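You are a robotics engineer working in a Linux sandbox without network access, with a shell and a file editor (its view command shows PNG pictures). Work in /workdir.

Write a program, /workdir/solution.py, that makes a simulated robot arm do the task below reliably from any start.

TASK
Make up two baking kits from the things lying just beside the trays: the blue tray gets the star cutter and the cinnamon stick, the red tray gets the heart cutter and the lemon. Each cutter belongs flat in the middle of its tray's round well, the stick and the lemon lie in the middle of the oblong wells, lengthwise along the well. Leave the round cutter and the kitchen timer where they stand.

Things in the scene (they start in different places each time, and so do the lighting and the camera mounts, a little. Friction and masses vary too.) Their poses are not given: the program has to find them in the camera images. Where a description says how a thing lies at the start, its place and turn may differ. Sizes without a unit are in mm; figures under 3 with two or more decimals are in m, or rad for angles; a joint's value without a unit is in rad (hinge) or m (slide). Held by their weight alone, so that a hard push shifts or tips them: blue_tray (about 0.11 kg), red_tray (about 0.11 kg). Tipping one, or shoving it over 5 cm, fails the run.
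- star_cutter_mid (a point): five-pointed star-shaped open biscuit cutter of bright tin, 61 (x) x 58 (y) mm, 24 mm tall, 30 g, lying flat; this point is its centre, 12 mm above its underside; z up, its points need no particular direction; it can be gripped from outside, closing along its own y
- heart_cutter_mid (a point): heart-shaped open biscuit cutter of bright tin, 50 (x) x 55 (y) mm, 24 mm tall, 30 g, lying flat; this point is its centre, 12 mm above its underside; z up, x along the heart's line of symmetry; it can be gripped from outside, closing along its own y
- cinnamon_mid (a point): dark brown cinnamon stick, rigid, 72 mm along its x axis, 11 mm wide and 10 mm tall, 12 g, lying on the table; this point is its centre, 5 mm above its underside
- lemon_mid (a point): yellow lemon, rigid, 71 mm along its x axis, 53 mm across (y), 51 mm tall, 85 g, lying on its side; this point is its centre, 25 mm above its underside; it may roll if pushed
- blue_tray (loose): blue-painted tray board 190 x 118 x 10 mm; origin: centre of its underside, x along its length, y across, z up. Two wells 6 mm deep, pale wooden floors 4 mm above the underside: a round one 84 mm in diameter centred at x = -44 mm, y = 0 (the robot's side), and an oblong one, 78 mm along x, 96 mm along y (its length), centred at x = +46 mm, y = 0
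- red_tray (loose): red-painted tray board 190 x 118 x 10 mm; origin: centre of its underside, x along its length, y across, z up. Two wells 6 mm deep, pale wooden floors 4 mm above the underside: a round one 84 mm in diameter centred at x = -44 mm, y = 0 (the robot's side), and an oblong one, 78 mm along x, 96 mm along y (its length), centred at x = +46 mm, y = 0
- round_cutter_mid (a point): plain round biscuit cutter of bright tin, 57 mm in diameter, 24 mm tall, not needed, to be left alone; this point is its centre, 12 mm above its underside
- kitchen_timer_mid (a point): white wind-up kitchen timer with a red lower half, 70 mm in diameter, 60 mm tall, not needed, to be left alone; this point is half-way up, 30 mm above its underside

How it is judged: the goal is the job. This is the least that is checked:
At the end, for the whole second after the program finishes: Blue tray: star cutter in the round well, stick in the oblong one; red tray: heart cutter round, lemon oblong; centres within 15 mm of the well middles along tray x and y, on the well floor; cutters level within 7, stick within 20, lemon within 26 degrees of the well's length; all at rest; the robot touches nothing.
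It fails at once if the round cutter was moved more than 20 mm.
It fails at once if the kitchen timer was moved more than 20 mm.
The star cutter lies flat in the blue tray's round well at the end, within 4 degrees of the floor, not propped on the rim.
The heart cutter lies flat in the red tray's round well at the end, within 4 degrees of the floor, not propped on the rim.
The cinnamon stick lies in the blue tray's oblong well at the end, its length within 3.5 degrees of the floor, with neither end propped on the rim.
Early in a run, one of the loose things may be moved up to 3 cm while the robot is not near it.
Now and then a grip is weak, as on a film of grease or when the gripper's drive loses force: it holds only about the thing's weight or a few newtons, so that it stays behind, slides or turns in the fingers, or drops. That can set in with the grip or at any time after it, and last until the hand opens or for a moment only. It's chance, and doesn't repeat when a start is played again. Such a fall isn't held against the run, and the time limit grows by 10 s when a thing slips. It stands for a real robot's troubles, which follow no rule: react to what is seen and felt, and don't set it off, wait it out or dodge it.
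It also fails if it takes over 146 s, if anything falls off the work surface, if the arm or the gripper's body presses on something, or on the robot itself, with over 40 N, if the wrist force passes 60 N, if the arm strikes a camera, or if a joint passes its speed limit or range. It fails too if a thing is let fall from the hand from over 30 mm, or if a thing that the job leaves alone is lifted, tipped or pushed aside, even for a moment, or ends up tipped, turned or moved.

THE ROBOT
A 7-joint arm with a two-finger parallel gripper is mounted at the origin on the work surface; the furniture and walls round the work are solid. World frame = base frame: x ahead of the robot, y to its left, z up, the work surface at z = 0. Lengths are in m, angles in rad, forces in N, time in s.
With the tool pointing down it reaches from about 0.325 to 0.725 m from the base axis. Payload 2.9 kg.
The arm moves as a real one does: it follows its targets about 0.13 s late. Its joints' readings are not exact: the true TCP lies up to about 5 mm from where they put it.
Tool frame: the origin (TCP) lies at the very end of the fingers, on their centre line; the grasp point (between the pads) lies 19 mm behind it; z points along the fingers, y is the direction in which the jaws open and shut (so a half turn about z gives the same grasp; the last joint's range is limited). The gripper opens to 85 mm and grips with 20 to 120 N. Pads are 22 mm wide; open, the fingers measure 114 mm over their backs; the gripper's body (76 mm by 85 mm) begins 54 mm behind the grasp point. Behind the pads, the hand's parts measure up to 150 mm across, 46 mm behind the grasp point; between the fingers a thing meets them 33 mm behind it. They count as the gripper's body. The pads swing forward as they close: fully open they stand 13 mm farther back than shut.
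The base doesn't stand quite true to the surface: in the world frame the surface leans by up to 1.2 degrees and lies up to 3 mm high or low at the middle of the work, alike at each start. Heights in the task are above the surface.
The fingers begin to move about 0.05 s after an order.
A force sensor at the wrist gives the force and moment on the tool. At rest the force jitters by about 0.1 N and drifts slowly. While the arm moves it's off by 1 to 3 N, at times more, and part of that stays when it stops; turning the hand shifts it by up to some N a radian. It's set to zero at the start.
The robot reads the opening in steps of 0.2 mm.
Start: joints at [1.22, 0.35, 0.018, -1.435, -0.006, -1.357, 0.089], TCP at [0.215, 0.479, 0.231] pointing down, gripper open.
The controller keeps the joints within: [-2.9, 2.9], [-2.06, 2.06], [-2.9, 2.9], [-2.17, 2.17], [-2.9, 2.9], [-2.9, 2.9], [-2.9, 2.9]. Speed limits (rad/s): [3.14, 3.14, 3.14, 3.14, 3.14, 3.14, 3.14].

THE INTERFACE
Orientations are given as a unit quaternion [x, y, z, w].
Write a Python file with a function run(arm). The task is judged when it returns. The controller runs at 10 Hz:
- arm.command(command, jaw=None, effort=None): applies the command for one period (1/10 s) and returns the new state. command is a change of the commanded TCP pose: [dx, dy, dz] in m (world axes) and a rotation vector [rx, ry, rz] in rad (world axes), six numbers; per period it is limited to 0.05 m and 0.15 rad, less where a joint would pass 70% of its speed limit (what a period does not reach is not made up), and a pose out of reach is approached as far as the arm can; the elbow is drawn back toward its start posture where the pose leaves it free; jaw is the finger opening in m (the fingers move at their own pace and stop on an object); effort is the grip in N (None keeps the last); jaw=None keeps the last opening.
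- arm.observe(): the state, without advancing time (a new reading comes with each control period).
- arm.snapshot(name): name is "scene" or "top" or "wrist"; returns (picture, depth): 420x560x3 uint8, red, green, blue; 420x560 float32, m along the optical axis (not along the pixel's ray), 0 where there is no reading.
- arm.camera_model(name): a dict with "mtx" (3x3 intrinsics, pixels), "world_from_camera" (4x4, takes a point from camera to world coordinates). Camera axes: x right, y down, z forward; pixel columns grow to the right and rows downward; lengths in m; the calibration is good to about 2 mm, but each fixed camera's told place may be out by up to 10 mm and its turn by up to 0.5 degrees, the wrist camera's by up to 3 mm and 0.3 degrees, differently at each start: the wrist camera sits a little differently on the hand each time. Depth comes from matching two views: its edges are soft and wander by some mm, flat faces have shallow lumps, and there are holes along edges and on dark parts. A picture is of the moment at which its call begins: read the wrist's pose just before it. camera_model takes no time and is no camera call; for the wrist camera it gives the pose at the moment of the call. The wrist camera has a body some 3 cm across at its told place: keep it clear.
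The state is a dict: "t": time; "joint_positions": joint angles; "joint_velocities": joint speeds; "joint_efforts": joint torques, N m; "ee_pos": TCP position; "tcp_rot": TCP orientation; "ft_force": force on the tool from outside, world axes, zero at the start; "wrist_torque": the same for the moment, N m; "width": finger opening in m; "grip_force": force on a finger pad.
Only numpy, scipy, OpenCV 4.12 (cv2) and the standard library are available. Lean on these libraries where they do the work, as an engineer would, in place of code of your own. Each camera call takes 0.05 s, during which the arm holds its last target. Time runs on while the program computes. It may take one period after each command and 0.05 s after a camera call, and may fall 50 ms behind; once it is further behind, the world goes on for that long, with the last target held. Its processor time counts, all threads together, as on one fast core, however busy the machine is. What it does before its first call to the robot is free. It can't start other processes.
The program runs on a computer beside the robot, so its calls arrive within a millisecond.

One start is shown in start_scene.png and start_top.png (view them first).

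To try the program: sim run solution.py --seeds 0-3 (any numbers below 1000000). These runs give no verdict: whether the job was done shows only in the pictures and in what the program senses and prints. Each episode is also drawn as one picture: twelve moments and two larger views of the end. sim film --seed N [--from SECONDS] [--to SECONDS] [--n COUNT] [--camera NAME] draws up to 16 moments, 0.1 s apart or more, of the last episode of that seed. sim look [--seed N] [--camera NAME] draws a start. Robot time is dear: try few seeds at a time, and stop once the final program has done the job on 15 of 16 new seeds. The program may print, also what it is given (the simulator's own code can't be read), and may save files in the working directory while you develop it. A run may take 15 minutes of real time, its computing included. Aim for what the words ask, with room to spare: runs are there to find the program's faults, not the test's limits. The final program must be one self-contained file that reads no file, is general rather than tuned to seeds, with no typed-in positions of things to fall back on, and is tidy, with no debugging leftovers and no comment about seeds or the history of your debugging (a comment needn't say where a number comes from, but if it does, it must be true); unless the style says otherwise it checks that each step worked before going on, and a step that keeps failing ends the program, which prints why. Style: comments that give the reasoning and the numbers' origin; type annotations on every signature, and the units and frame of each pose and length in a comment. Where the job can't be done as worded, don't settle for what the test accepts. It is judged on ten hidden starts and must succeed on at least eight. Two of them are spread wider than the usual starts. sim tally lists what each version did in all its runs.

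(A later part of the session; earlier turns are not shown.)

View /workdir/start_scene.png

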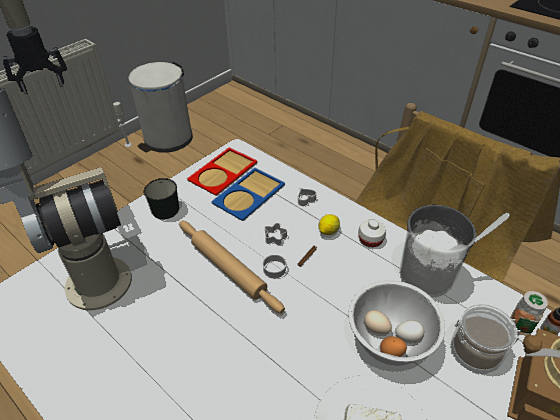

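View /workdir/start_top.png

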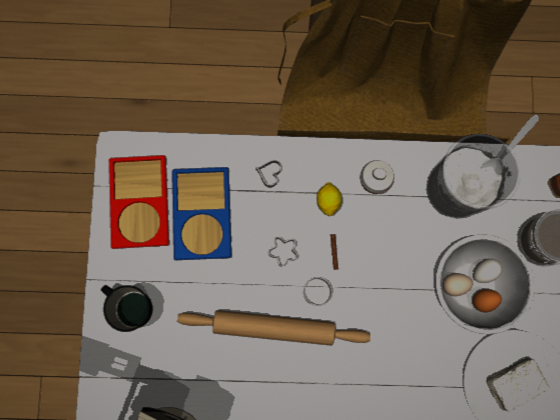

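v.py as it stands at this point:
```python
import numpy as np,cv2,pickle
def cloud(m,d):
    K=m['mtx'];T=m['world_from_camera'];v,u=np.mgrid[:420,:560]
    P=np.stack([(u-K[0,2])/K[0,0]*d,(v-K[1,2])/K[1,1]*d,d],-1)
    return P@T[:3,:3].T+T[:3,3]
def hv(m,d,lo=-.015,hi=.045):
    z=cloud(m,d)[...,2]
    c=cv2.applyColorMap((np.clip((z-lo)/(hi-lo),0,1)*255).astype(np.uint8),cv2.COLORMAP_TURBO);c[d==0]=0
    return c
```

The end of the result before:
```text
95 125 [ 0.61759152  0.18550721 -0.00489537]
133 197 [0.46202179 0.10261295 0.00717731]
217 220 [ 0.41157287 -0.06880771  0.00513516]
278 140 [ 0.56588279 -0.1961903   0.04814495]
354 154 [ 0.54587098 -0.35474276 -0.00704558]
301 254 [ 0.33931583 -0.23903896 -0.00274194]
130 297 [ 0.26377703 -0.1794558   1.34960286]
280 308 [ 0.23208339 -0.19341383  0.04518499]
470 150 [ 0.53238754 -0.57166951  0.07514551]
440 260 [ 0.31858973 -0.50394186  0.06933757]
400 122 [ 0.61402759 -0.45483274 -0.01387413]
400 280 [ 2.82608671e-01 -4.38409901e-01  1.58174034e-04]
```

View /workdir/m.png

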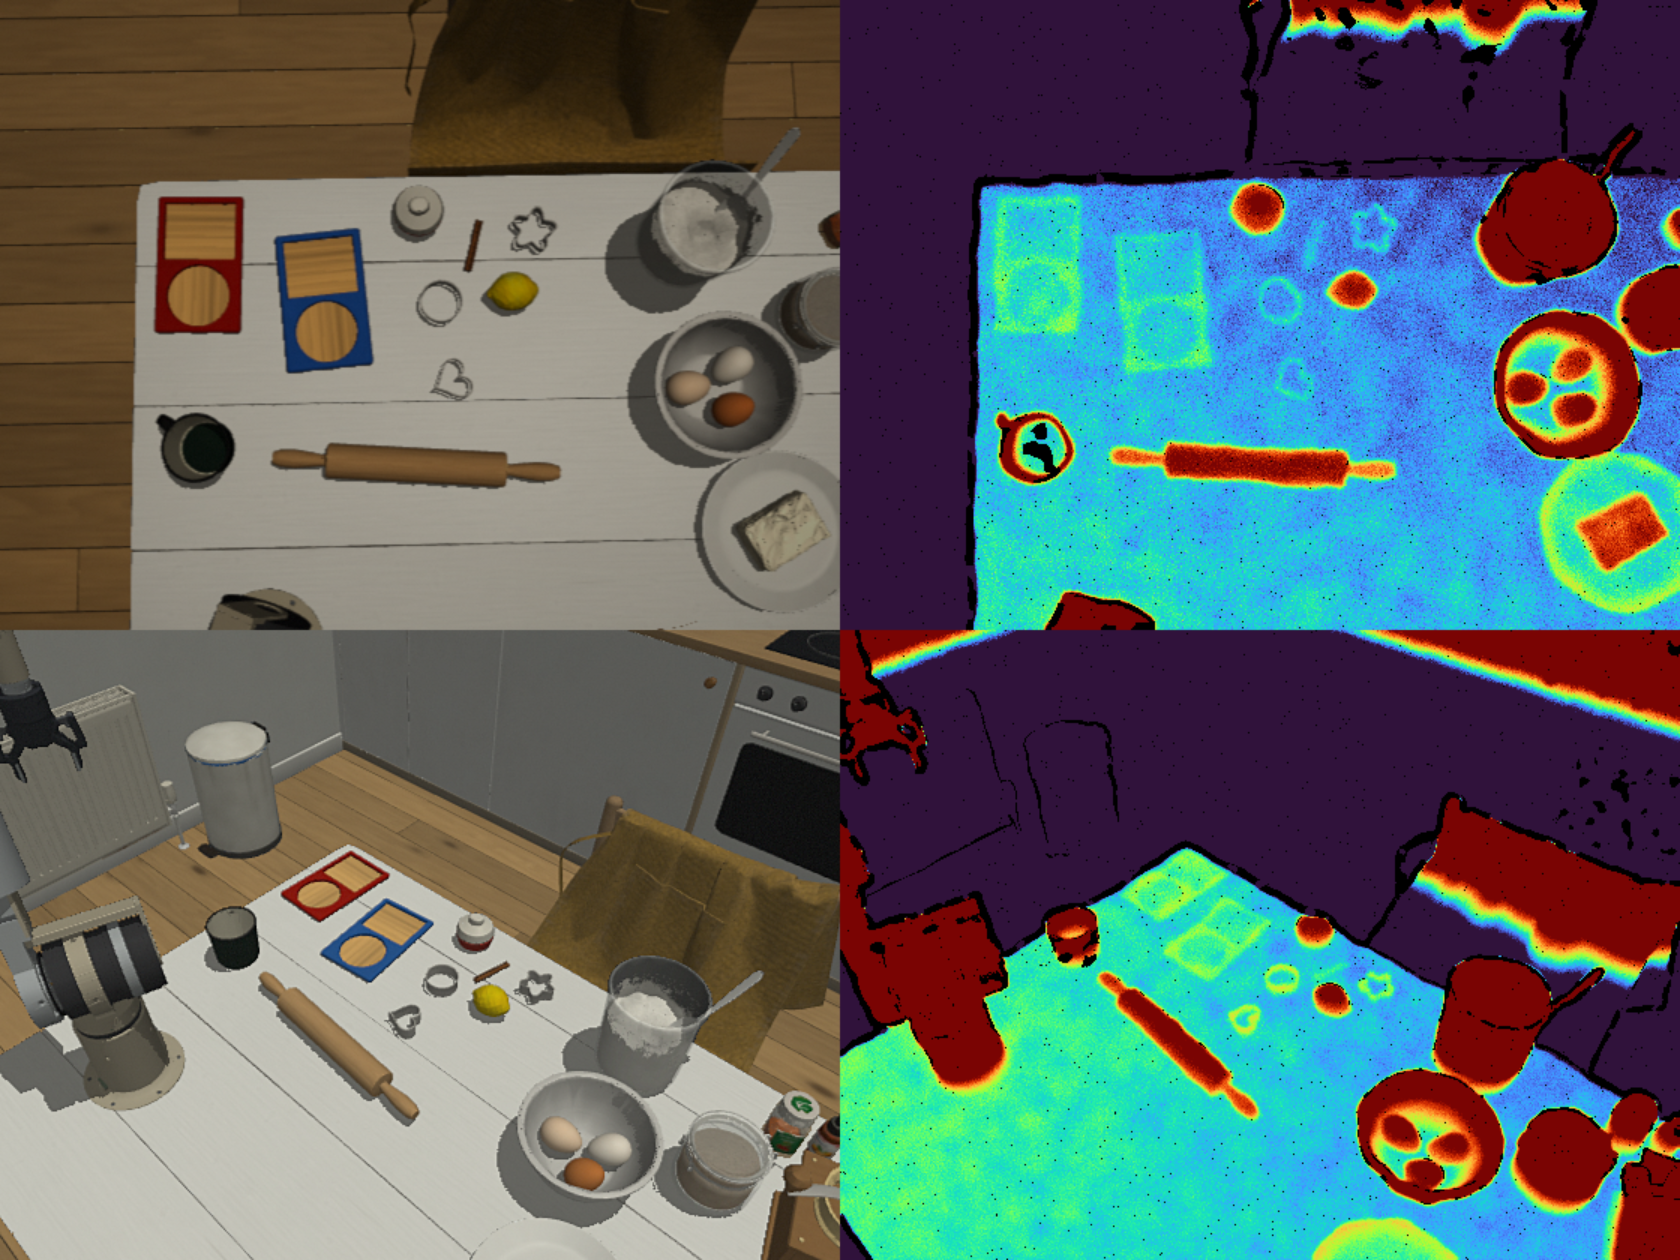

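```bash
cd /workdir; cat > e1.py <<'E'
import numpy as np, pickle
from scipy.spatial.transform import Rotation as R
def run(arm):
    np.set_printoptions(precision=4,suppress=True,linewidth=200)
    s=arm.observe()
    C={'p':s['ee_pos'].copy(),'r':R.from_quat(s['tcp_rot'])}
    def down(y): return R.from_euler('z',y)*R.from_euler('x',np.pi)
    def go(p,y,v=.3,jaw=None):
        p=np.array(p);dp=p-C['p'];dr=(down(y)*C['r'].inv()).as_rotvec()
        n=int(max(np.linalg.norm(dp)/v*15,np.linalg.norm(dr)/1.2*15,3))+1
        u=np.linspace(0,1,n+1);u=np.diff(3*u*u-2*u**3)
        for k in u: s=arm.command(np.r_[dp,dr]*k,jaw=jaw)
        C['p']=p;C['r']=down(y)
        for i in range(6):
            s=arm.command(np.zeros(6))
            if i in(2,5): print('  err',s['ee_pos']-p,(R.from_quat(s['tcp_rot'])*down(y).inv()).as_rotvec())
        print(s['t'],p,y,s['joint_positions'],s['ft_force'],s['width'])
    o=[]
    def snap():
        s=arm.observe();m=arm.camera_model('wrist');o.append((s,m,arm.snapshot('wrist')))
    go([.45,.02,.23],0);snap()
    go([.45,-.27,.23],0);snap()
    go([.546,-.355,.12],0);snap()
    go([.51,-.355,.07],0);snap()
    go([.339,-.239,.12],0);snap()
    go([.339,-.27,.07],1.57);snap()
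    go([.339,-.21,.07],-1.57);snap()
    go([.49,-.29,.10],0);snap()
    go([.42,-.07,.10],0);snap()
    go([.38,-.33,.10],0,jaw=0);snap()
    go([.38,-.33,.015],0)
    f0=arm.observe()['ft_force']
    for i in range(30):
        s=arm.command([0,0,-.001,0,0,0]);print(s['ee_pos'],s['ft_force']-f0)
        if s['ft_force'][2]-f0[2]>4:break
    for i in range(3):
        s=arm.command([0,0,.002,0,0,0]);print(s['ee_pos'],s['ft_force']-f0)
    snap()
    for i in range(10):
        s=arm.command([0,0,.005,0,0,0],jaw=.085);print(s['width'])
    pickle.dump(o,open('d/e1.pkl','wb'))
E
sim run e1.py --seeds 1; python3 -c "
from v import *
o=pickle.load(open('d/e1.pkl','rb'))
r=[np.hstack([p[...,::-1],hv(m,d,-.01,.03)]) for s,m,(p,d) in o]
cv2.imwrite('m.png',np.hstack([np.vstack(r[:5]),np.vstack(r[5:10])]))"
```

View /workdir/m.png

```text
seed 1: ran (28.85 s)
  peaks (forces smoothed over 0.04 s; joint_speed as a share of its limit): {'wrist_N': 14.01, 'joint_speed': 0.38}
  printed:
      err [0.0059 0.0004 0.0022] [-0.0034 -0.0041 -0.0067]
      err [0.0078 0.0033 0.0033] [-0.0056 -0.0069  0.0009]
    3.2 [0.45 0.02 0.23] 0 [ 0.4052  0.2579 -0.311  -1.5782  0.0744 -1.3117  0.0843] [-0.198   0.7727  0.1953] 0.08547
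      err [ 0.0055 -0.0005  0.0028] [-0.0042 -0.0064 -0.0054]
      err [ 0.0075 -0.0006  0.0017] [-0.0054 -0.0036 -0.0044]
    5.35 [ 0.45 -0.27  0.23] 0 [-0.3027  0.409  -0.2106 -1.3722  0.0819 -1.3635 -0.5084] [-0.8694 -0.142  -0.2295] 0.08547
      err [ 0.0062 -0.      0.0036] [-0.0063 -0.0067 -0.0052]
      err [ 0.0072 -0.0005  0.0029] [-0.0065 -0.0063 -0.005 ]
    6.9 [ 0.546 -0.355  0.12 ] 0 [-0.4872  0.7382 -0.0296 -1.1142  0.0181 -1.2808 -0.509 ] [-0.9161  0.0679 -0.1075] 0.08547
      err [ 0.0042 -0.0034  0.0024] [-0.0068 -0.0028 -0.0096]
      err [ 0.006  -0.0006  0.003 ] [-0.0049 -0.0062 -0.0075]
    7.95 [ 0.51  -0.355  0.07 ] 0 [-0.5216  0.708  -0.0181 -1.3048  0.0119 -1.121  -0.5329] [-0.6152 -0.1729  0.0552] 0.08547
      err [0.0072 0.0005 0.0032] [-0.0062 -0.0062 -0.0023]
      err [ 0.0063 -0.0002  0.003 ] [-0.006  -0.0058 -0.0054]
    9.7 [ 0.339 -0.239  0.12 ] 0 [-0.4045  0.234  -0.1089 -1.902   0.0271 -0.9991 -0.5196] [-0.7535  0.0565  0.2344] 0.08547
      err [ 0.0044 -0.0011  0.003 ] [ 0.004  -0.004  -0.0054]
      err [ 0.0051 -0.0002  0.0024] [ 0.0058 -0.0042 -0.0053]
    12.35 [ 0.339 -0.27   0.07 ] 1.57 [-0.6116  0.3199  0.0501 -1.936  -0.0111 -0.8856 -2.1217] [0.8222 0.0032 0.0878] 0.08547
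      err [ 0.0074 -0.0001  0.0026] [-0.006   0.0059 -0.0069]
      err [ 0.006  -0.0002  0.003 ] [-0.0048  0.0071 -0.0067]
    17.0 [ 0.339 -0.21   0.07 ] -1.57 [-0.0745  0.3735 -0.4306 -1.9304  0.1888 -0.8821  0.9767] [-1.2474  1.3643  0.3367] 0.08547
      err [ 0.0049 -0.002   0.0034] [-0.0065 -0.0064 -0.0057]
      err [ 0.0055 -0.0019  0.0031] [-0.008  -0.0048 -0.0046]
    19.65 [ 0.49 -0.29  0.1 ] 0 [-0.4974  0.5488  0.0656 -1.4857 -0.0442 -1.1006 -0.417 ] [-0.7004 -0.162  -0.0293] 0.08547
      err [0.0065 0.0003 0.0029] [-0.006  -0.0048 -0.0051]
      err [ 0.0055 -0.0006  0.003 ] [-0.0061 -0.0052 -0.0069]
    21.5 [ 0.42 -0.07  0.1 ] 0 [-0.0701  0.2637  0.0144 -1.9191 -0.0117 -0.9534 -0.0426] [-1.0248 -0.1421  0.2165] 0.08547
      err [ 0.006  -0.0004  0.0031] [-0.0053 -0.0073 -0.0069]
      err [ 0.0067 -0.0001  0.0028] [-0.0049 -0.0068 -0.006 ]
    23.55 [ 0.38 -0.33  0.1 ] 0 [-0.5639  0.4375 -0.0741 -1.6741  0.0368 -1.023  -0.6439] [-0.7045  0.0721  0.2903] 0.0
      err [ 0.0067 -0.0014  0.004 ] [-0.008  -0.0059 -0.0046]
      err [ 0.0063 -0.0006  0.0032] [-0.0063 -0.0059 -0.0054]
    24.7 [ 0.38  -0.33   0.015] 0 [-0.5789  0.5551 -0.0551 -1.7532  0.0373 -0.8258 -0.6453] [-0.7985  0.2084  0.1127] 0.0
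    [ 0.3863 -0.3305  0.018 ] [ 0.0017 -0.0441 -0.236 ]
    [ 0.3864 -0.3304  0.0173] [ 0.0449 -0.0931 -0.476 ]
    [ 0.3864 -0.3303  0.0162] [ 0.3374 -0.4928 -0.0929]
    [ 0.3864 -0.3302  0.0151] [ 0.315  -0.3092  0.0026]
    [ 0.3864 -0.3301  0.0141] [ 0.2232 -0.2632  0.037 ]
    [ 0.3864 -0.33    0.0131] [ 0.1166 -0.0884  0.143 ]
    [ 0.3864 -0.3301  0.0121] [ 0.0341 -0.2222  0.1703]
    [ 0.3863 -0.3303  0.0111] [-0.0454 -0.4391 -0.3299]
    [ 0.3862 -0.3304  0.0101] [ 0.0593 -0.1224  0.0765]
    [ 0.3862 -0.3304  0.0091] [ 0.3893 -0.407  -0.2007]
    [ 0.3862 -0.3305  0.0081] [ 0.0353 -0.1739 -0.0786]
    [ 0.3862 -0.3305  0.0072] [ 0.1354 -0.      0.0036]
    [ 0.3862 -0.3305  0.0062] [ 0.0563 -0.168   0.0809]
    [ 0.3862 -0.3305  0.0052] [0.2319 0.0033 2.8644]
    [ 0.3862 -0.3305  0.0051] [-1.8567  1.9791 10.2166]
    [ 0.3862 -0.3305  0.0051] [-2.5365  2.2264 13.2126]
    [ 0.3862 -0.3305  0.005 ] [-2.3851  2.6321 13.3941]
    [ 0.3861 -0.3305  0.0051] [-1.3947  1.4766 11.7703]
    0.005852
    0.02079
    0.035728
    0.050666
    0.065296
    0.079002
    0.085008
    0.085008
    0.085008
    0.085008
seed 1 drawn, picture: /workdir/pics/film_2_1.png
1 run
```

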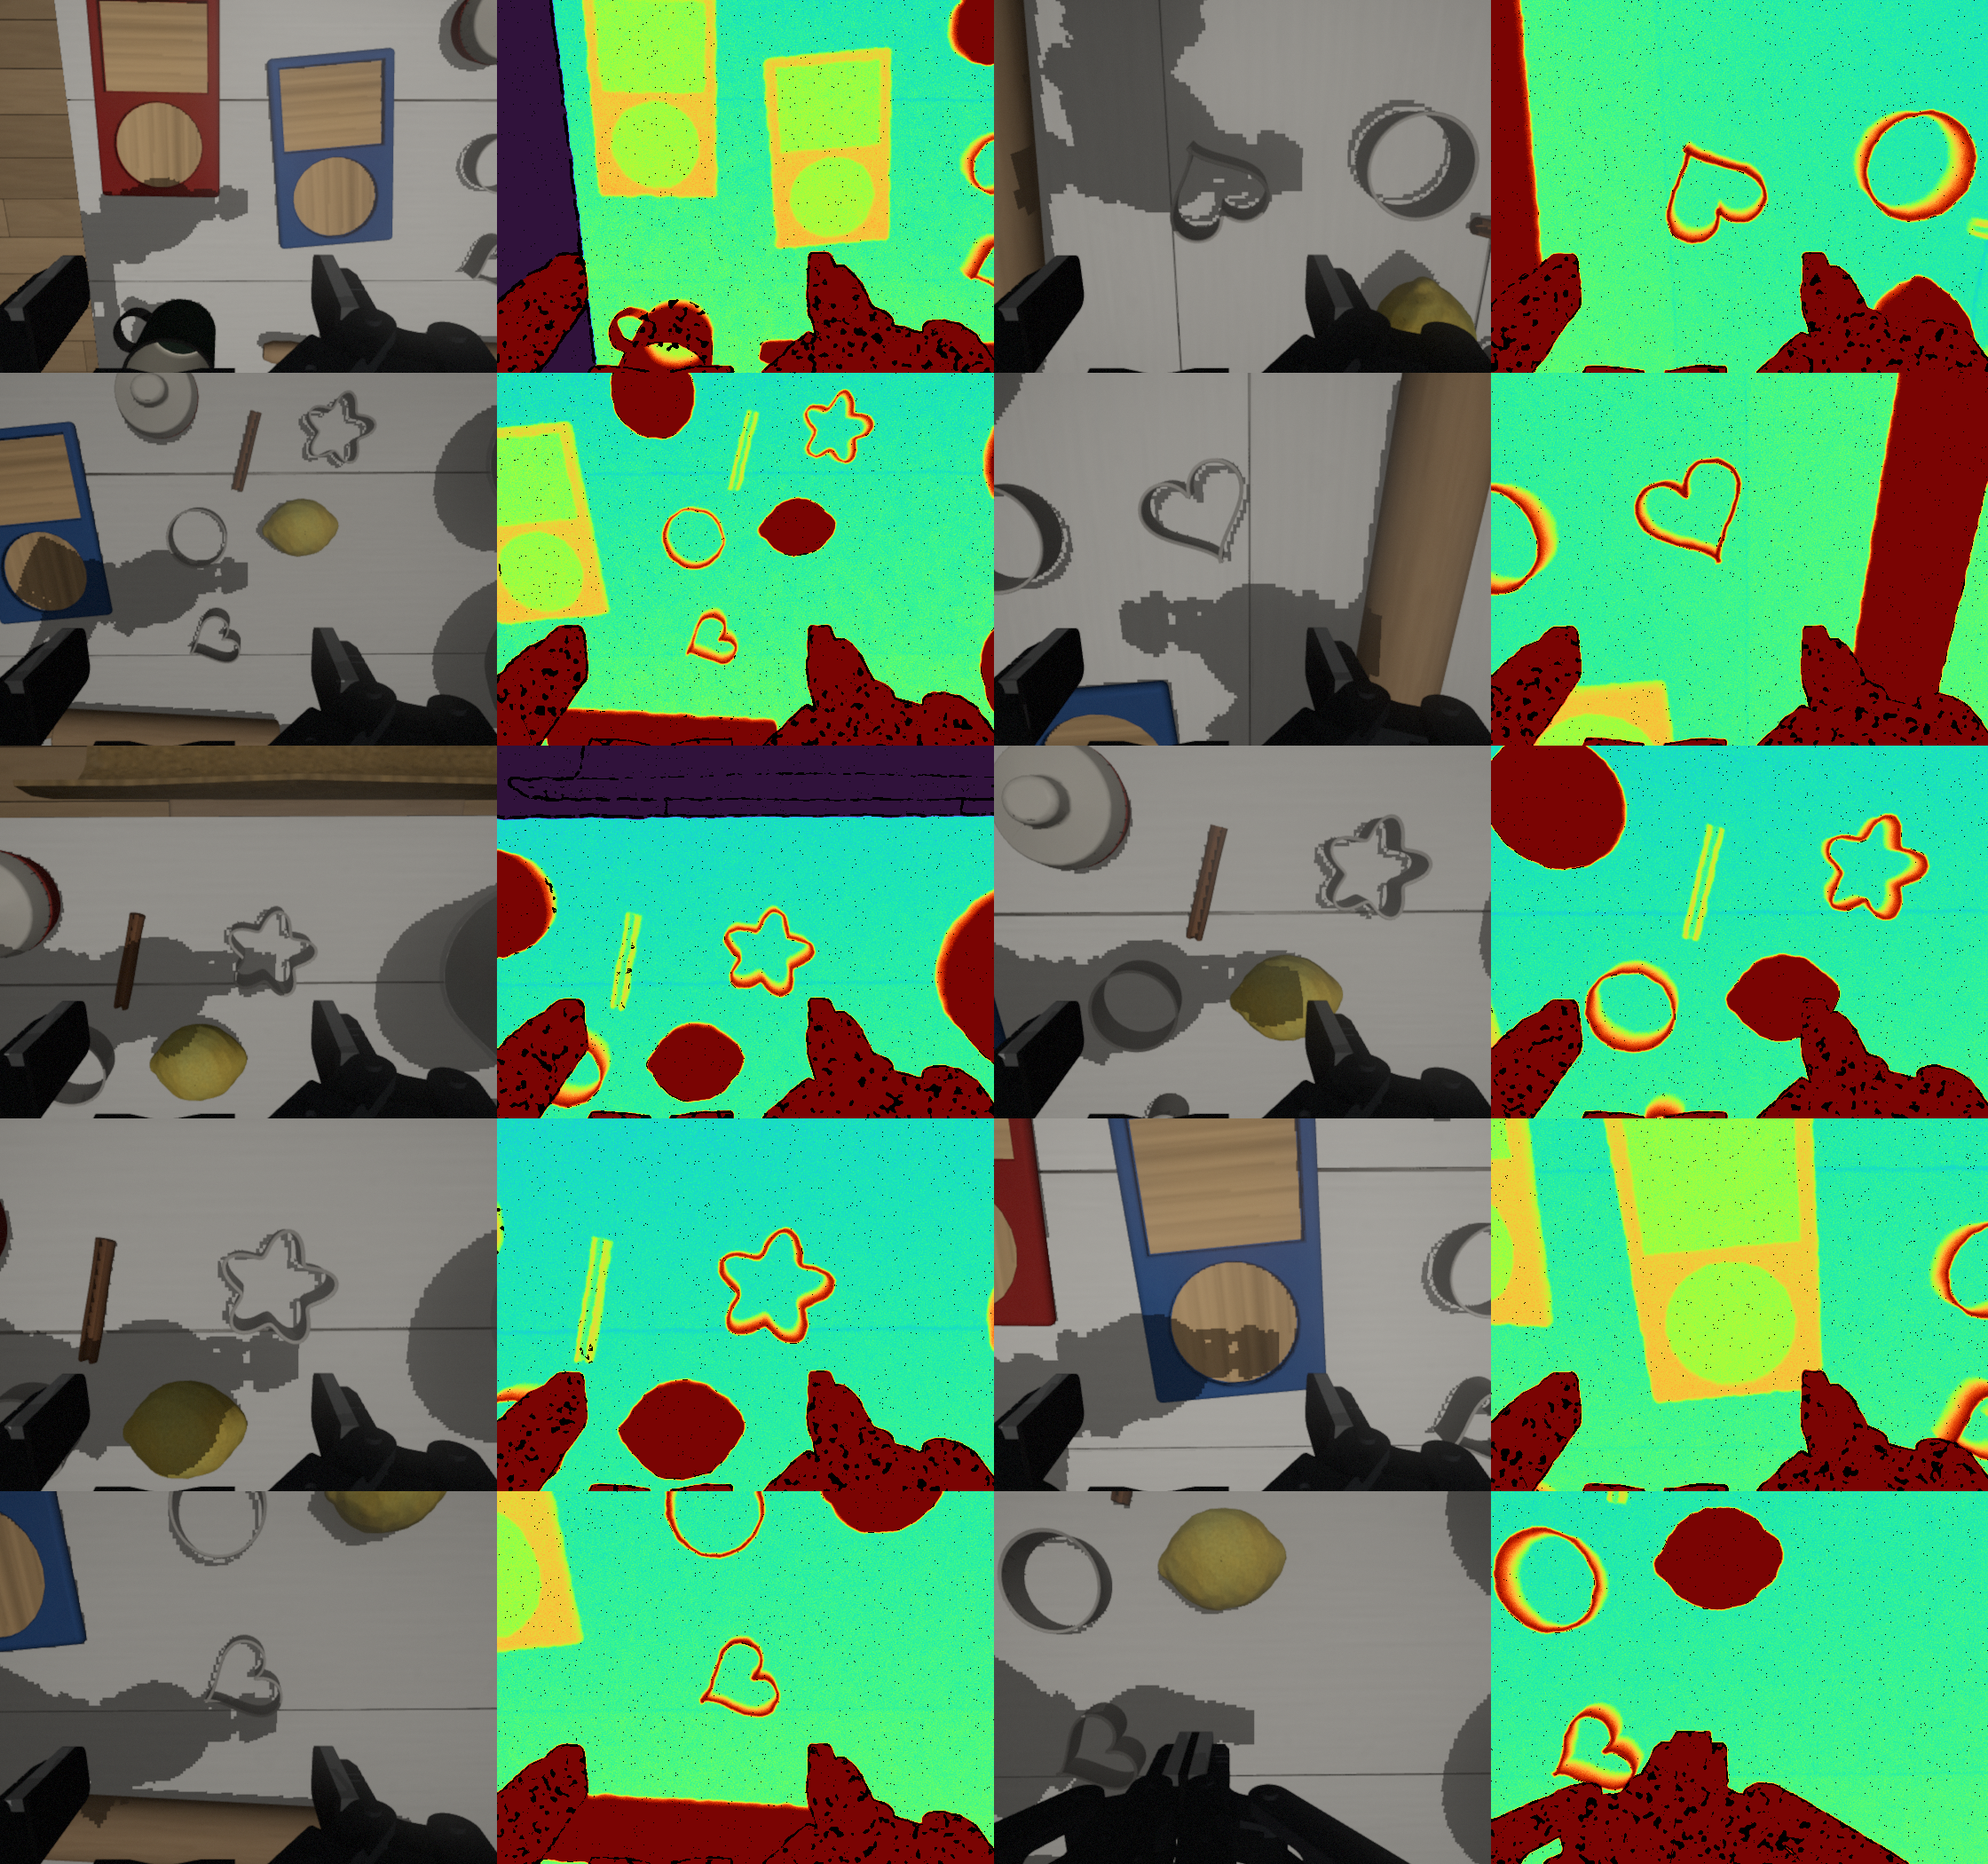

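```bash
cd /workdir; cat > a1.py <<'E'
from v import *
from scipy.spatial.transform import Rotation as R
from scipy import ndimage as nd
np.set_printoptions(precision=1,suppress=True,linewidth=200)
o=pickle.load(open('d/e1.pkl','rb'))
tiles=[]
for i,(s,m,(p,d)) in enumerate(o):
    P=cloud(m,d);ok=(d>0)&(abs(P[...,2])<.012)
    Q=P[ok][::20];A=np.c_[Q[:,:2]-[.386,-.33],np.ones(len(Q))];w=np.ones(len(Q),bool)
    for t in(.005,.003,.002,.001,.001):
        c=np.linalg.lstsq(A[w],Q[w,2],rcond=None)[0];w=abs(A@c-Q[:,2])<t
    print(i,'plane',c*1000,'sd',(A@c-Q[:,2])[w].std()*1000)
    h=P[...,2]-(P[...,:2]-[.386,-.33])@c[:2]-c[2]
    for n,xy,lo in[('star',(.546,-.355),.017),('heart',(.339,-.239),.017),('round',(.445,-.225),.017),('stick',(.525,-.275),.005),('lemon',(.46,-.32),.02)]:
        k=(d>0)&(np.linalg.norm(P[...,:2]-xy,axis=-1)<.05)&(h>lo)&(h<(.058 if n=='lemon' else .03 if n!='stick' else .015))
        L,nn=nd.label(nd.binary_dilation(k,iterations=2))
        if not nn: continue
        k&=L==np.argmax(np.bincount(L[k]))
        if k.sum()<150:continue
        q=P[k][:,:2]*1000;cc,r=cv2.minEnclosingCircle(q.astype('f4'))
        print('   ',n,np.array(cc),round(r,1),k.sum(),np.percentile(h[k],[50,90,99])*1000,np.array(cv2.minAreaRect(q.astype('f4'))[1]))
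        if i in(1,2,3,4,5,6) and n in('star','heart','stick'):
            t=np.zeros((400,400,3),'u1')
            for a,hh in zip(((q-cc)*5+200).astype(int),h[k]): cv2.circle(t,(int(a[0]),int(400-a[1])),1,(0,255,255) if hh>.021 else (255,80,0),-1)
            tiles.append(t)
    if i in(0,4,9,10):
        Rt=R.from_quat(s['tcp_rot']).as_matrix();F=((P-s['ee_pos'])@Rt)[(d>0)&(d<.2)&(p.max(-1)<60)]*1000
        for sg in(-1,1):
            f=F[(F[:,1]*sg>0)&(F[:,2]>-35)&(abs(F[:,0])<20)]
            print('  finger',sg,np.percentile(f,[1,50,99],axis=0).T.ravel())
while len(tiles)%4:tiles.append(tiles[0]*0)
cv2.imwrite('m.png',np.vstack([np.hstack(tiles[i:i+4]) for i in range(0,len(tiles),4)]))
E
python3 a1.py
```

View /workdir/m.png

View /workdir/pics/film_2_1.png

```text
0 plane [-5.9  2.8  5. ] sd 0.5202516096739883
    heart [ 351.5 -247.7] 25.3 405 [20.4 23.  24.1] [50.5 24.7]
    round [ 454.  -231.2] 28.6 321 [19.7 21.5 22.6] [57.2 23.6]
  finger -1 [-15.2   3.1  10.8 -66.2 -45.6 -44.7 -34.9 -26.9  -4.3]
  finger 1 [-15.7   6.   10.9  39.5  40.3  57.5 -34.9 -26.7  -4.2]
1 plane [-9.4 -0.9  5.5] sd 0.516216127759747
    star [ 551.9 -368.9] 32.0 797 [20.3 22.7 23.9] [58.1 60.5]
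    heart [ 346.8 -252.1] 30.0 544 [20.  22.2 23.2] [46.7 53.1]
    round [ 452.9 -238. ] 29.5 477 [20.  22.4 23.6] [57.8 57.1]
    stick [ 532.8 -285.4] 36.5 756 [ 7.9  9.6 10.6] [11.7 72.7]
    lemon [ 461.  -335.2] 34.9 3839 [44.2 50.3 51.9] [57.5 57.2]
2 plane [-11.   -2.2   5.4] sd 0.4991314334218386
    star [ 543.3 -384.2] 31.0 966 [21.1 23.2 24. ] [45.3 59.4]
    round [ 450.9 -242.7] 33.6 718 [20.8 23.4 25.6] [25.5 67.1]
    stick [ 531.1 -286.2] 37.6 1200 [ 8.3 10.  11. ] [12.6 75.2]
    lemon [ 461.9 -334.6] 35.2 6685 [42.8 50.3 51.8] [60.6 61.8]
3 plane [-11.   -1.9   5.3] sd 0.49961688001455357
    star [ 543.5 -383. ] 31.5 1561 [22.1 23.9 24.8] [45.5 59.3]
    round [ 481.8 -240.4] 12.9 213 [20.3 23.4 29.2] [ 6.  25.5]
    stick [ 531.6 -284.1] 38.0 2096 [ 8.7 10.3 11.2] [12.  75.6]
    lemon [ 460.4 -334.1] 36.2 11023 [43.2 50.3 51.8] [60.9 67.1]
4 plane [-9.6 -0.7  5.3] sd 0.5001468700529913
    heart [ 346.2 -252.1] 29.8 1026 [21.  23.3 24.2] [48.7 51.4]
    round [ 454.8 -237.9] 29.4 753 [21.6 23.6 24.6] [58.5 36.7]
    lemon [ 460.2 -335.4] 34.5 4471 [41.3 48.2 50.2] [69.1 21.8]
  finger -1 [-16.1   3.5  10.7 -71.6 -45.6 -44.7 -34.8 -25.9   1.1]
  finger 1 [-15.6   6.4  11.   39.5  41.   60.9 -34.8 -27.4  -3.3]
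5 plane [-9.8 -3.9  5.3] sd 0.49630466139747037
    heart [ 344.9 -258.3] 29.7 1732 [21.9 23.8 24.9] [51.3 49.2]
    round [ 454.7 -242.5] 31.0 2950 [21.7 23.9 24.9] [58.4 60.2]
    stick [ 500.5 -282.8] 7.9 282 [ 8.2 10.4 11.2] [10.7 13.4]
    lemon [ 461.6 -326.2] 45.1 3862 [35.  41.7 51. ] [28.8 89. ]
6 plane [-7.1  0.3  5.3] sd 0.49657772224697827
    heart [ 352.2 -253.7] 29.8 1658 [22.2 24.  24.9] [49.6 51.3]
    round [ 455.4 -238. ] 29.3 1211 [21.  23.8 24.6] [58.5 28.7]
7 plane [-9.5 -1.4  5.2] sd 0.49996195582992153
    star [ 544.3 -384.9] 31.1 1355 [21.7 23.6 24.5] [45.4 58.6]
    heart [ 372.6 -253.3] 12.7 251 [20.5 23.4 25.1] [ 8.6 25.3]
    round [ 452.6 -237.2] 30.9 1773 [21.1 23.5 24.4] [58.2 60.6]
    stick [ 532.7 -284.3] 36.7 1596 [ 8.7 10.3 11.1] [12.  73.3]
    lemon [ 461.9 -334.9] 35.0 7585 [42.8 50.4 52. ] [56.5 61.2]
8 plane [-5.5  2.5  4.9] sd 0.5000395460971602
    heart [ 349.3 -246.9] 28.8 1017 [20.9 23.7 25.3] [56.3 36.3]
    round [ 454.5 -235.9] 29.0 891 [20.8 23.4 24.5] [57.9 27.9]
9 plane [-8.9 -1.5  5.1] sd 0.4934576099278801
    heart [ 346.1 -250.6] 31.0 1734 [21.1 23.5 25.9] [51.1 54.1]
    round [ 453.1 -236.6] 31.0 2501 [21.6 23.8 24.7] [59.2 59. ]
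    lemon [ 464.3 -334.4] 35.2 11832 [45.  50.6 52. ] [58.8 58.7]
  finger -1 [ -8.6  10.1  11.1 -36.4  -6.7  -0.1 -34.7 -22.3   6.4]
  finger 1 [ -9.2   6.7  11.    0.1   4.7  26.7 -34.6 -22.7   8.7]
10 plane [-8.3 -1.5  4.8] sd 0.4805381707935055
    heart [ 373. -261.] 10.3 544 [20.7 24.  27.7] [ 7.7 19.9]
    lemon [ 462.6 -333.8] 36.1 33809 [46.7 51.  52.1] [41.7 72.2]
  finger -1 [-17.7 -10.3  11.  -81.6 -65.5  -0.3 -34.4 -15.5  -1.4]
  finger 1 [ -7.6   6.9  11.    0.1   4.5  26.8 -34.6 -21.8  -3.3]
```

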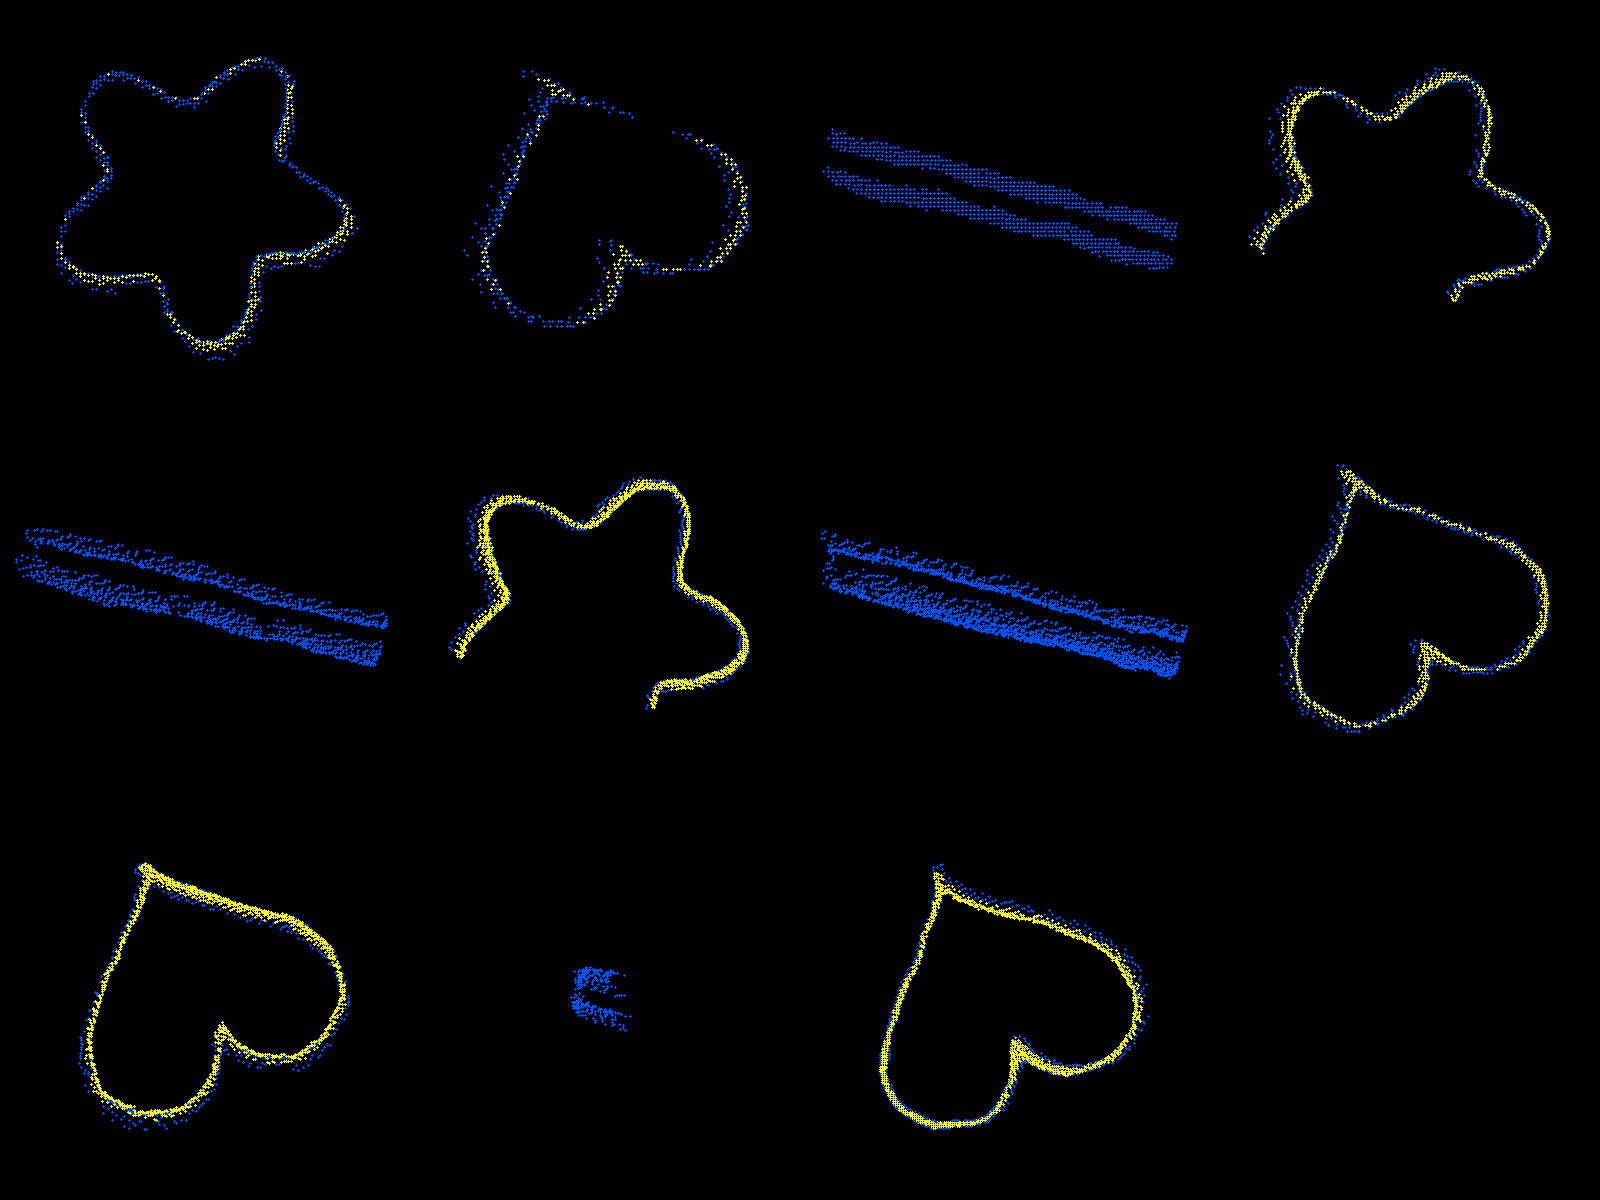

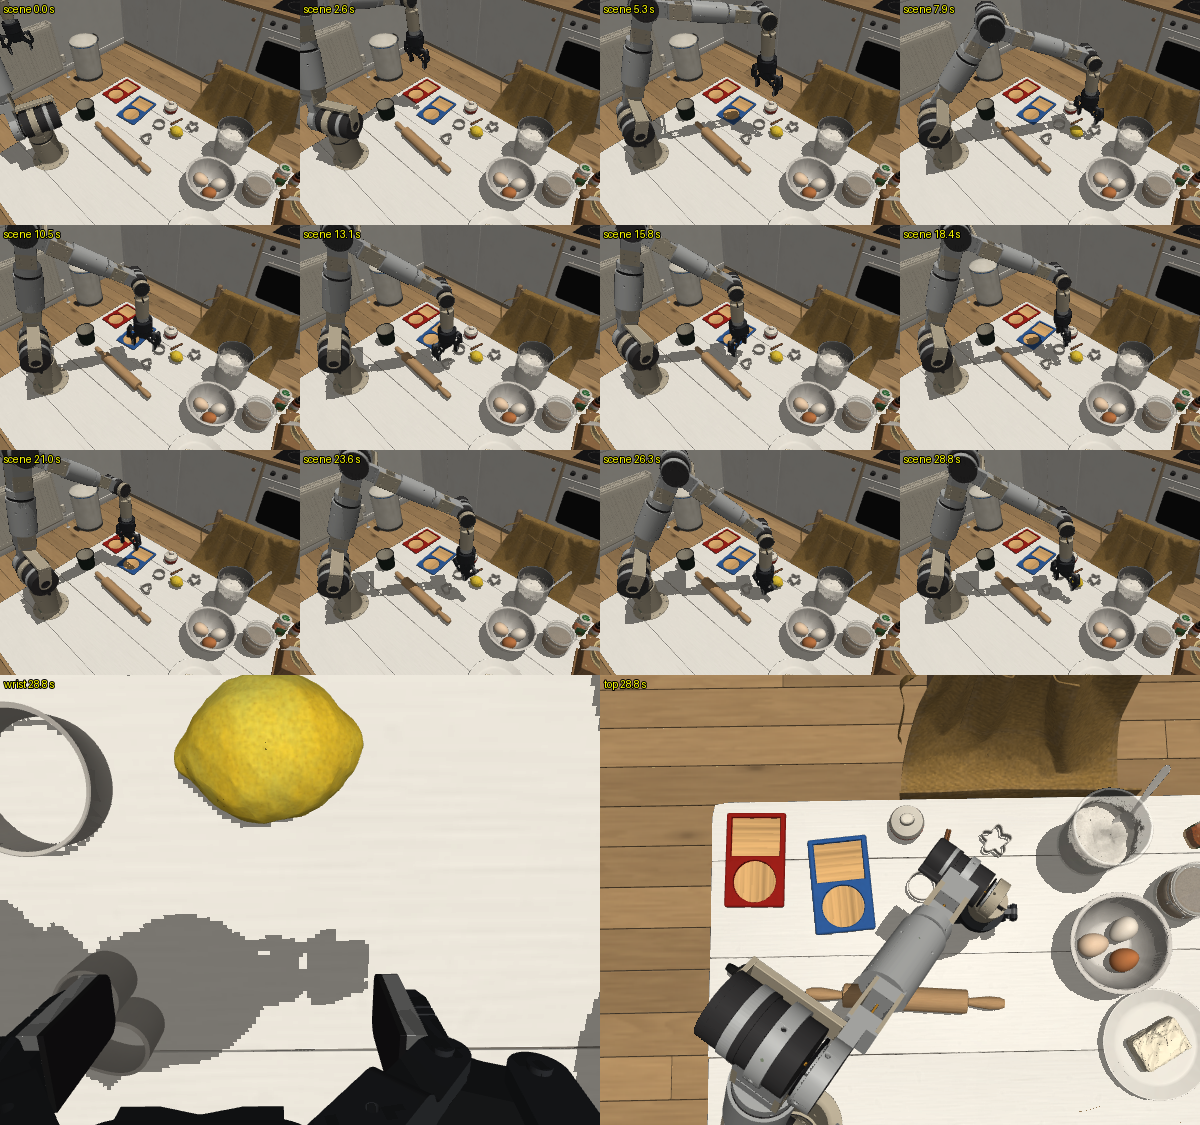

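```bash
cd /workdir; cat > a2.py <<'E'
from v import *
from scipy.spatial.transform import Rotation as R
from scipy.spatial import cKDTree
from scipy.optimize import minimize
np.set_printoptions(precision=1,suppress=True,linewidth=200)
o=pickle.load(open('d/e1.pkl','rb'))
def pts(i,xy,lo=.019,r=.042):
    s,m,(p,d)=o[i]
    P=cloud(m,d);ok=(d>0)&(abs(P[...,2])<.012)
    Q=P[ok][::20];A=np.c_[Q[:,:2],np.ones(len(Q))];w=np.ones(len(Q),bool)
    for t in(.005,.003,.002,.001,.001):
        c=np.linalg.lstsq(A[w],Q[w,2],rcond=None)[0];w=abs(A@c-Q[:,2])<t
    h=P[...,2]-P[...,:2]@c[:2]-c[2]
    k=(d>0)&(np.linalg.norm(P[...,:2]-xy,axis=-1)<r)&(h>lo)&(h<.055)
    print('hsv',np.percentile(cv2.cvtColor(p,cv2.COLOR_RGB2HSV)[k],[5,50,95],axis=0).T.ravel())
    return P[k][:,:2]*1000
def rot(a): return np.array([[np.cos(a),-np.sin(a)],[np.sin(a),np.cos(a)]])
for i in(2,3,7):
    q=pts(i,(.552,-.369));q-=cv2.minEnclosingCircle(q.astype('f4'))[0];th=np.arctan2(q[:,1],q[:,0]);r=np.hypot(*q.T)
    a=np.angle(((r-r.mean())*np.exp(5j*th)).sum())/5;t=np.degrees(th-a);f=abs((t+36)%72-36)
    print('star',np.degrees(a),np.array([np.median(r[abs(f-k)<1.5]) for k in range(0,37,6)]),np.array([np.median(r[abs((t-k+180)%360-180)<4]) for k in range(0,360,36)]))
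img=np.zeros((700,1600,3),'u1')
for i in(4,5,6):
    q=pts(i,(.348,-.254));q-=q.mean(0);T=cKDTree(q)
    def f(x):
        l=q@rot(x[0]);l[:,1]=2*x[1]-l[:,1];return T.query(l@rot(x[0]).T)[0].mean()
    b=min((minimize(f,[a,.5],method='Powell') for a in np.arange(0,3.1,.5)),key=lambda r:r.fun)
    l=q@rot(b.x[0]);l[:,1]-=b.x[1];l[:,0]-=np.percentile(l[:,0],[.5,98]).mean()
    if l[abs(l[:,1])>24,0].mean()<0:l=-l
    print('heart',b.fun,np.ptp(l,axis=0),l[abs(l[:,1])>25.5,0].mean())
    for a in l: cv2.circle(img,(int(350+a[0]*10),int(350-a[1]*10)),1,[(255,255,0),(0,255,255),(255,0,255)][i-4],-1)
    t=abs(np.degrees(np.arctan2(l[:,1],l[:,0])));r=np.hypot(*l.T)
    print(np.array([np.median(r[abs(t-k)<2]) for k in range(0,181,10)]))
for k in range(50,700,100): cv2.line(img,(k,0),(k,700),(60,60,60));cv2.line(img,(0,k),(700,k),(60,60,60))
for i,col in((0,(0,255,0)),(9,(0,128,255))):
    s,m,(p,d)=o[i];Rt=R.from_quat(s['tcp_rot']).as_matrix();F=((cloud(m,d)-s['ee_pos'])@Rt)[(d>0)&(d<.2)]*1000
    for a in F:
        cv2.circle(img,(int(1150+a[1]*5),int(380+a[2]*5)),0,col)
        if i==0 and a[1]>0: cv2.circle(img,(int(1150+a[2]*5),int(570-a[0]*5)),0,col)
for k in range(750,1600,50): cv2.line(img,(k,0),(k,700),(60,60,60) if k!=1150 else (200,200,200))
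for k in range(30,440,50): cv2.line(img,(750,k),(1600,k),(60,60,60) if k!=380 else (200,200,200))
cv2.imwrite('m.png',img)
pts(7,(.532,-.285),.005,.03);pts(7,(.461,-.335),.03,.02)
m,(p,d)=pickle.load(open('d/e0.pkl','rb'))['top'];P=cloud(m,d)[d>0]
for y in np.arange(-.7,.2,.05): print(round(y,2),np.array([1000*P[(abs(P[:,0]-x)<.025)&(abs(P[:,1]-y)<.025),2].max(initial=0) for x in np.arange(.2,.95,.05)]).astype(int))
E
python3 a2.py
```

View /workdir/m.png

```text
hsv [ 13.  19.  26.  14.  18.  24.  53.  86. 121.]
star -12.655908362531038 [26.1 24.7 24.9 22.6 25.1 23.9 23.4] [27.4 16.9 24.8 15.9 25.8 23.4  nan 25.   nan 24. ]
hsv [ 15.  19.  25.  14.  17.  21.  63. 112. 124.]
star -16.46021587425983 [28.3 24.3 22.3 26.7 24.3 23.5 24.5] [27.8 15.4 23.9 15.1 20.6 24.9 28.7 25.9  nan 23.8]
hsv [ 15.  20.  25.  13.  17.  21.  65. 107. 127.]
star -13.089195018137845 [26.3 25.1 25.3 22.1 24.8 22.4 21.8] [26.9 16.3 26.  17.2 25.8 22.9  nan 22.3  nan 20.8]
hsv [ 12.  19.  26.  14.  18.  25.  48.  98. 115.]
heart 0.36875162106062315 [49.5 55.6] 11.368844435377657
[14.9 19.7 24.7 27.5 29.5 30.1 29.6 28.2 24.9 21.2 18.8 16.4 15.1 14.9 14.7 14.5 15.6 18.  22. ]
hsv [ 12.  20.  30.  14.  18.  24.  54.  69. 118.]
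heart 0.3102992647182544 [49.6 55.3] 10.299953291548327
[12.7 18.4 23.4 27.2 28.8 29.9 30.  28.3 25.8 22.8 20.2 17.9 16.5 15.8 15.9 16.  17.  18.5 22.4]
hsv [ 15.   19.   25.   14.   17.   21.   63.5 112.  125. ]
heart 0.2800766151630242 [50.2 55.8] 10.81349008966573
[14.6 19.3 24.2 27.5 29.1 30.2 29.9 28.2 25.1 21.6 18.9 17.3 16.  14.9 14.8 15.4 16.3 17.9 22.2]
hsv [ 10.   12.   15.   36.7  86.  113.   62.   75.   87.3]
hsv [ 23.  24.  26. 133. 146. 161.  74.  80. 138.]
-0.7 [39 52 74 90 95 96 24 34 24  5  0  0  0  0  0]
-0.65 [ 28  86  83  84  84   6 156 154 180 171   0   0   0  42   0]
-0.6 [ 20  83  58  47  82 157 161 161 159  47   0   0   0  44   0]
-0.55 [ 21  86  55  51  81 159 140 102 153   0   0   0  69  84   0]
-0.5 [  6  76  79  78  80 162 162 157 154   0   0   0  64  80   0]
-0.45 [ 8  7  6  6  4  4  3  1  0  0  0  0  0 55  0]
-0.4 [ 6  4  3  3  4  4  3  9  3  0  0  0 25 73  0]
-0.35 [36 34  6  6  4 50 40 14  7  0  0  0  0 65  0]
-0.3 [49 49  4  4  8 49 41  7  3  0  0  0  0 72  0]
-0.25 [53 50  9 10 12 11 14 35 38  0  0  0  4 72  0]
-0.2 [51 51  8 12  9  8  9 62 60  0  0  0  0 50  0]
-0.15 [49 51  7 10 10  6  6 40 44  0  0  0  0  0  0]
-0.1 [51 53  9 18 18 15 12  6  3  0  0  0  0  0  0]
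-0.05 [39 49 12 14 12 13 12 10  4  0  0  0  0  0  0]
0.0 [10 39  9 15 14 15 12 12  5  0  0  0  0  0  0]
0.05 [29 60 50  8 21 15 16 17 13  0  0  0  0  0  0]
0.1 [70 71 72 10 18 15 15 11 12  0  0  0  0  0  0]
0.15 [52 72 75 11 15 17 19 16 15  0  0  0  0  0  0]
numpy/_core/fromnumeric.py:3860: RuntimeWarning: Mean of empty slice.
  return _methods._mean(a, axis=axis, dtype=dtype,
numpy/_core/_methods.py:144: RuntimeWarning: invalid value encountered in scalar divide
  ret = ret.dtype.type(ret / rcount)
```

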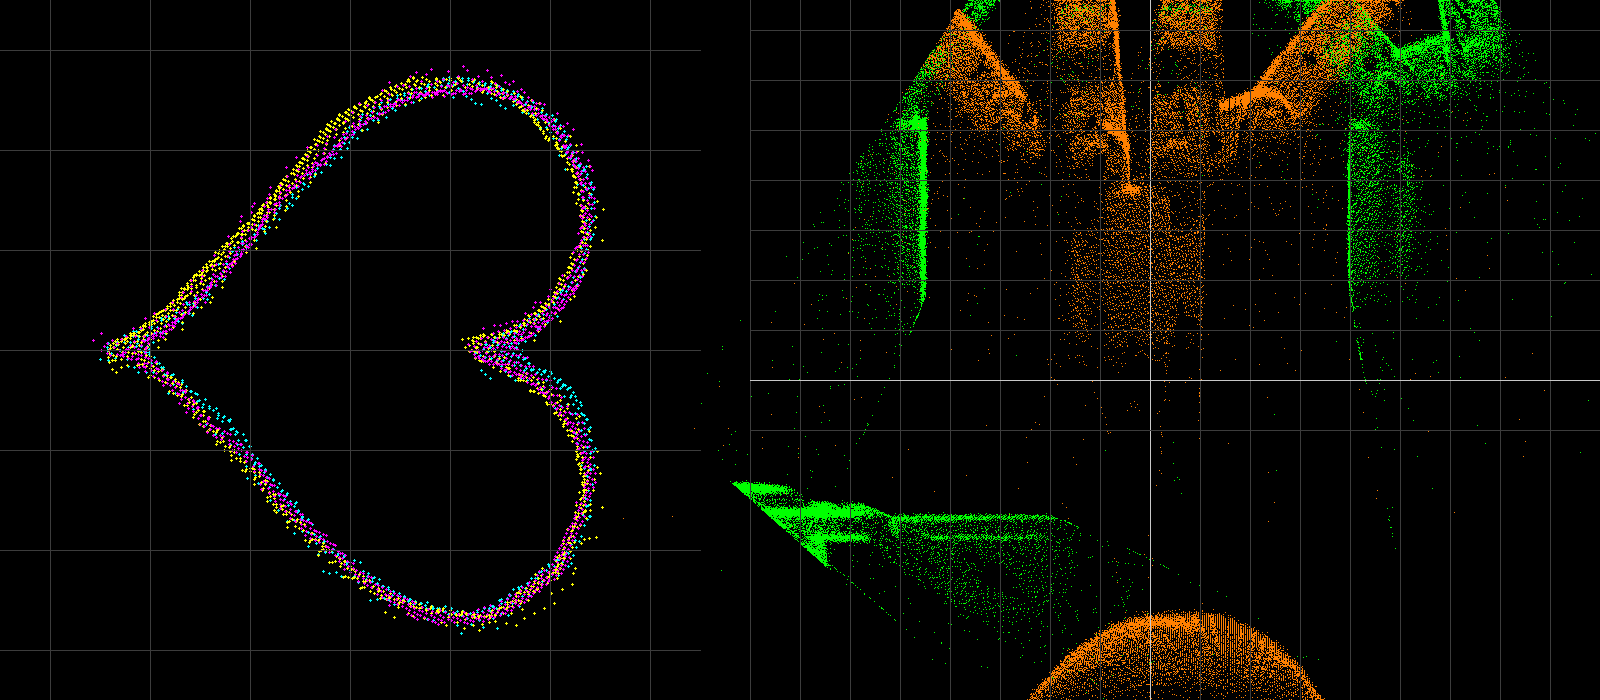

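```bash
cd /workdir; sed -i 's/(.552,-.369))/(.543,-.392),r=.05)/' a2.py; cat >> a2.py <<'E'
img=np.zeros((700,700,3),'u1')
for j,i in enumerate((2,3,7)):
    q=pts(i,(.543,-.392),r=.05);q-=cv2.minEnclosingCircle(q.astype('f4'))[0]
    for a in q: cv2.circle(img,(int(350+a[0]*10),int(350-a[1]*10)),1,[(255,255,0),(0,255,255),(255,0,255)][j],-1)
cv2.imwrite('m.png',img)
for i in(0,8):
    s,m,(p,d)=o[i];H=cv2.cvtColor(p,cv2.COLOR_RGB2HSV)
    print([H[v,u] for u,v in ([(125,115),(200,214),(180,150),(325,180),(370,120)] if i==0 else [(190,170),(190,290),(250,200),(230,260)])])
E
python3 a2.py | grep -E "star|array"
```

View /workdir/m.png

```text
star 28.202481685965772 [26.7 27.8 28.3 25.8 23.5 22.6 29.9] [29.6 33.1 29.7 13.3 16.5 18.9 12.9 16.8 26.1 35.5]
star -24.235388172275986 [24.4 25.1 30.4 26.8 22.9 26.8 27.7] [24.2 35.1 39.4 25.5 24.5 12.9 18.2 15.7 10.5 28.1]
star -11.818713161691086 [29.8 28.8 26.7 24.  21.3 19.7 18.4] [30.2 20.7 31.3 19.9 30.1 18.2 29.2 16.9 28.9 18.7]
[array([  2, 181, 107], dtype=uint8), array([  3, 190,  59], dtype=uint8), array([ 17, 104, 149], dtype=uint8), array([110, 112, 112], dtype=uint8), array([ 17, 100, 150], dtype=uint8)]
[array([108, 143, 112], dtype=uint8), array([107, 179,  54], dtype=uint8), array([ 17, 103, 151], dtype=uint8), array([ 17, 112,  84], dtype=uint8)]
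```

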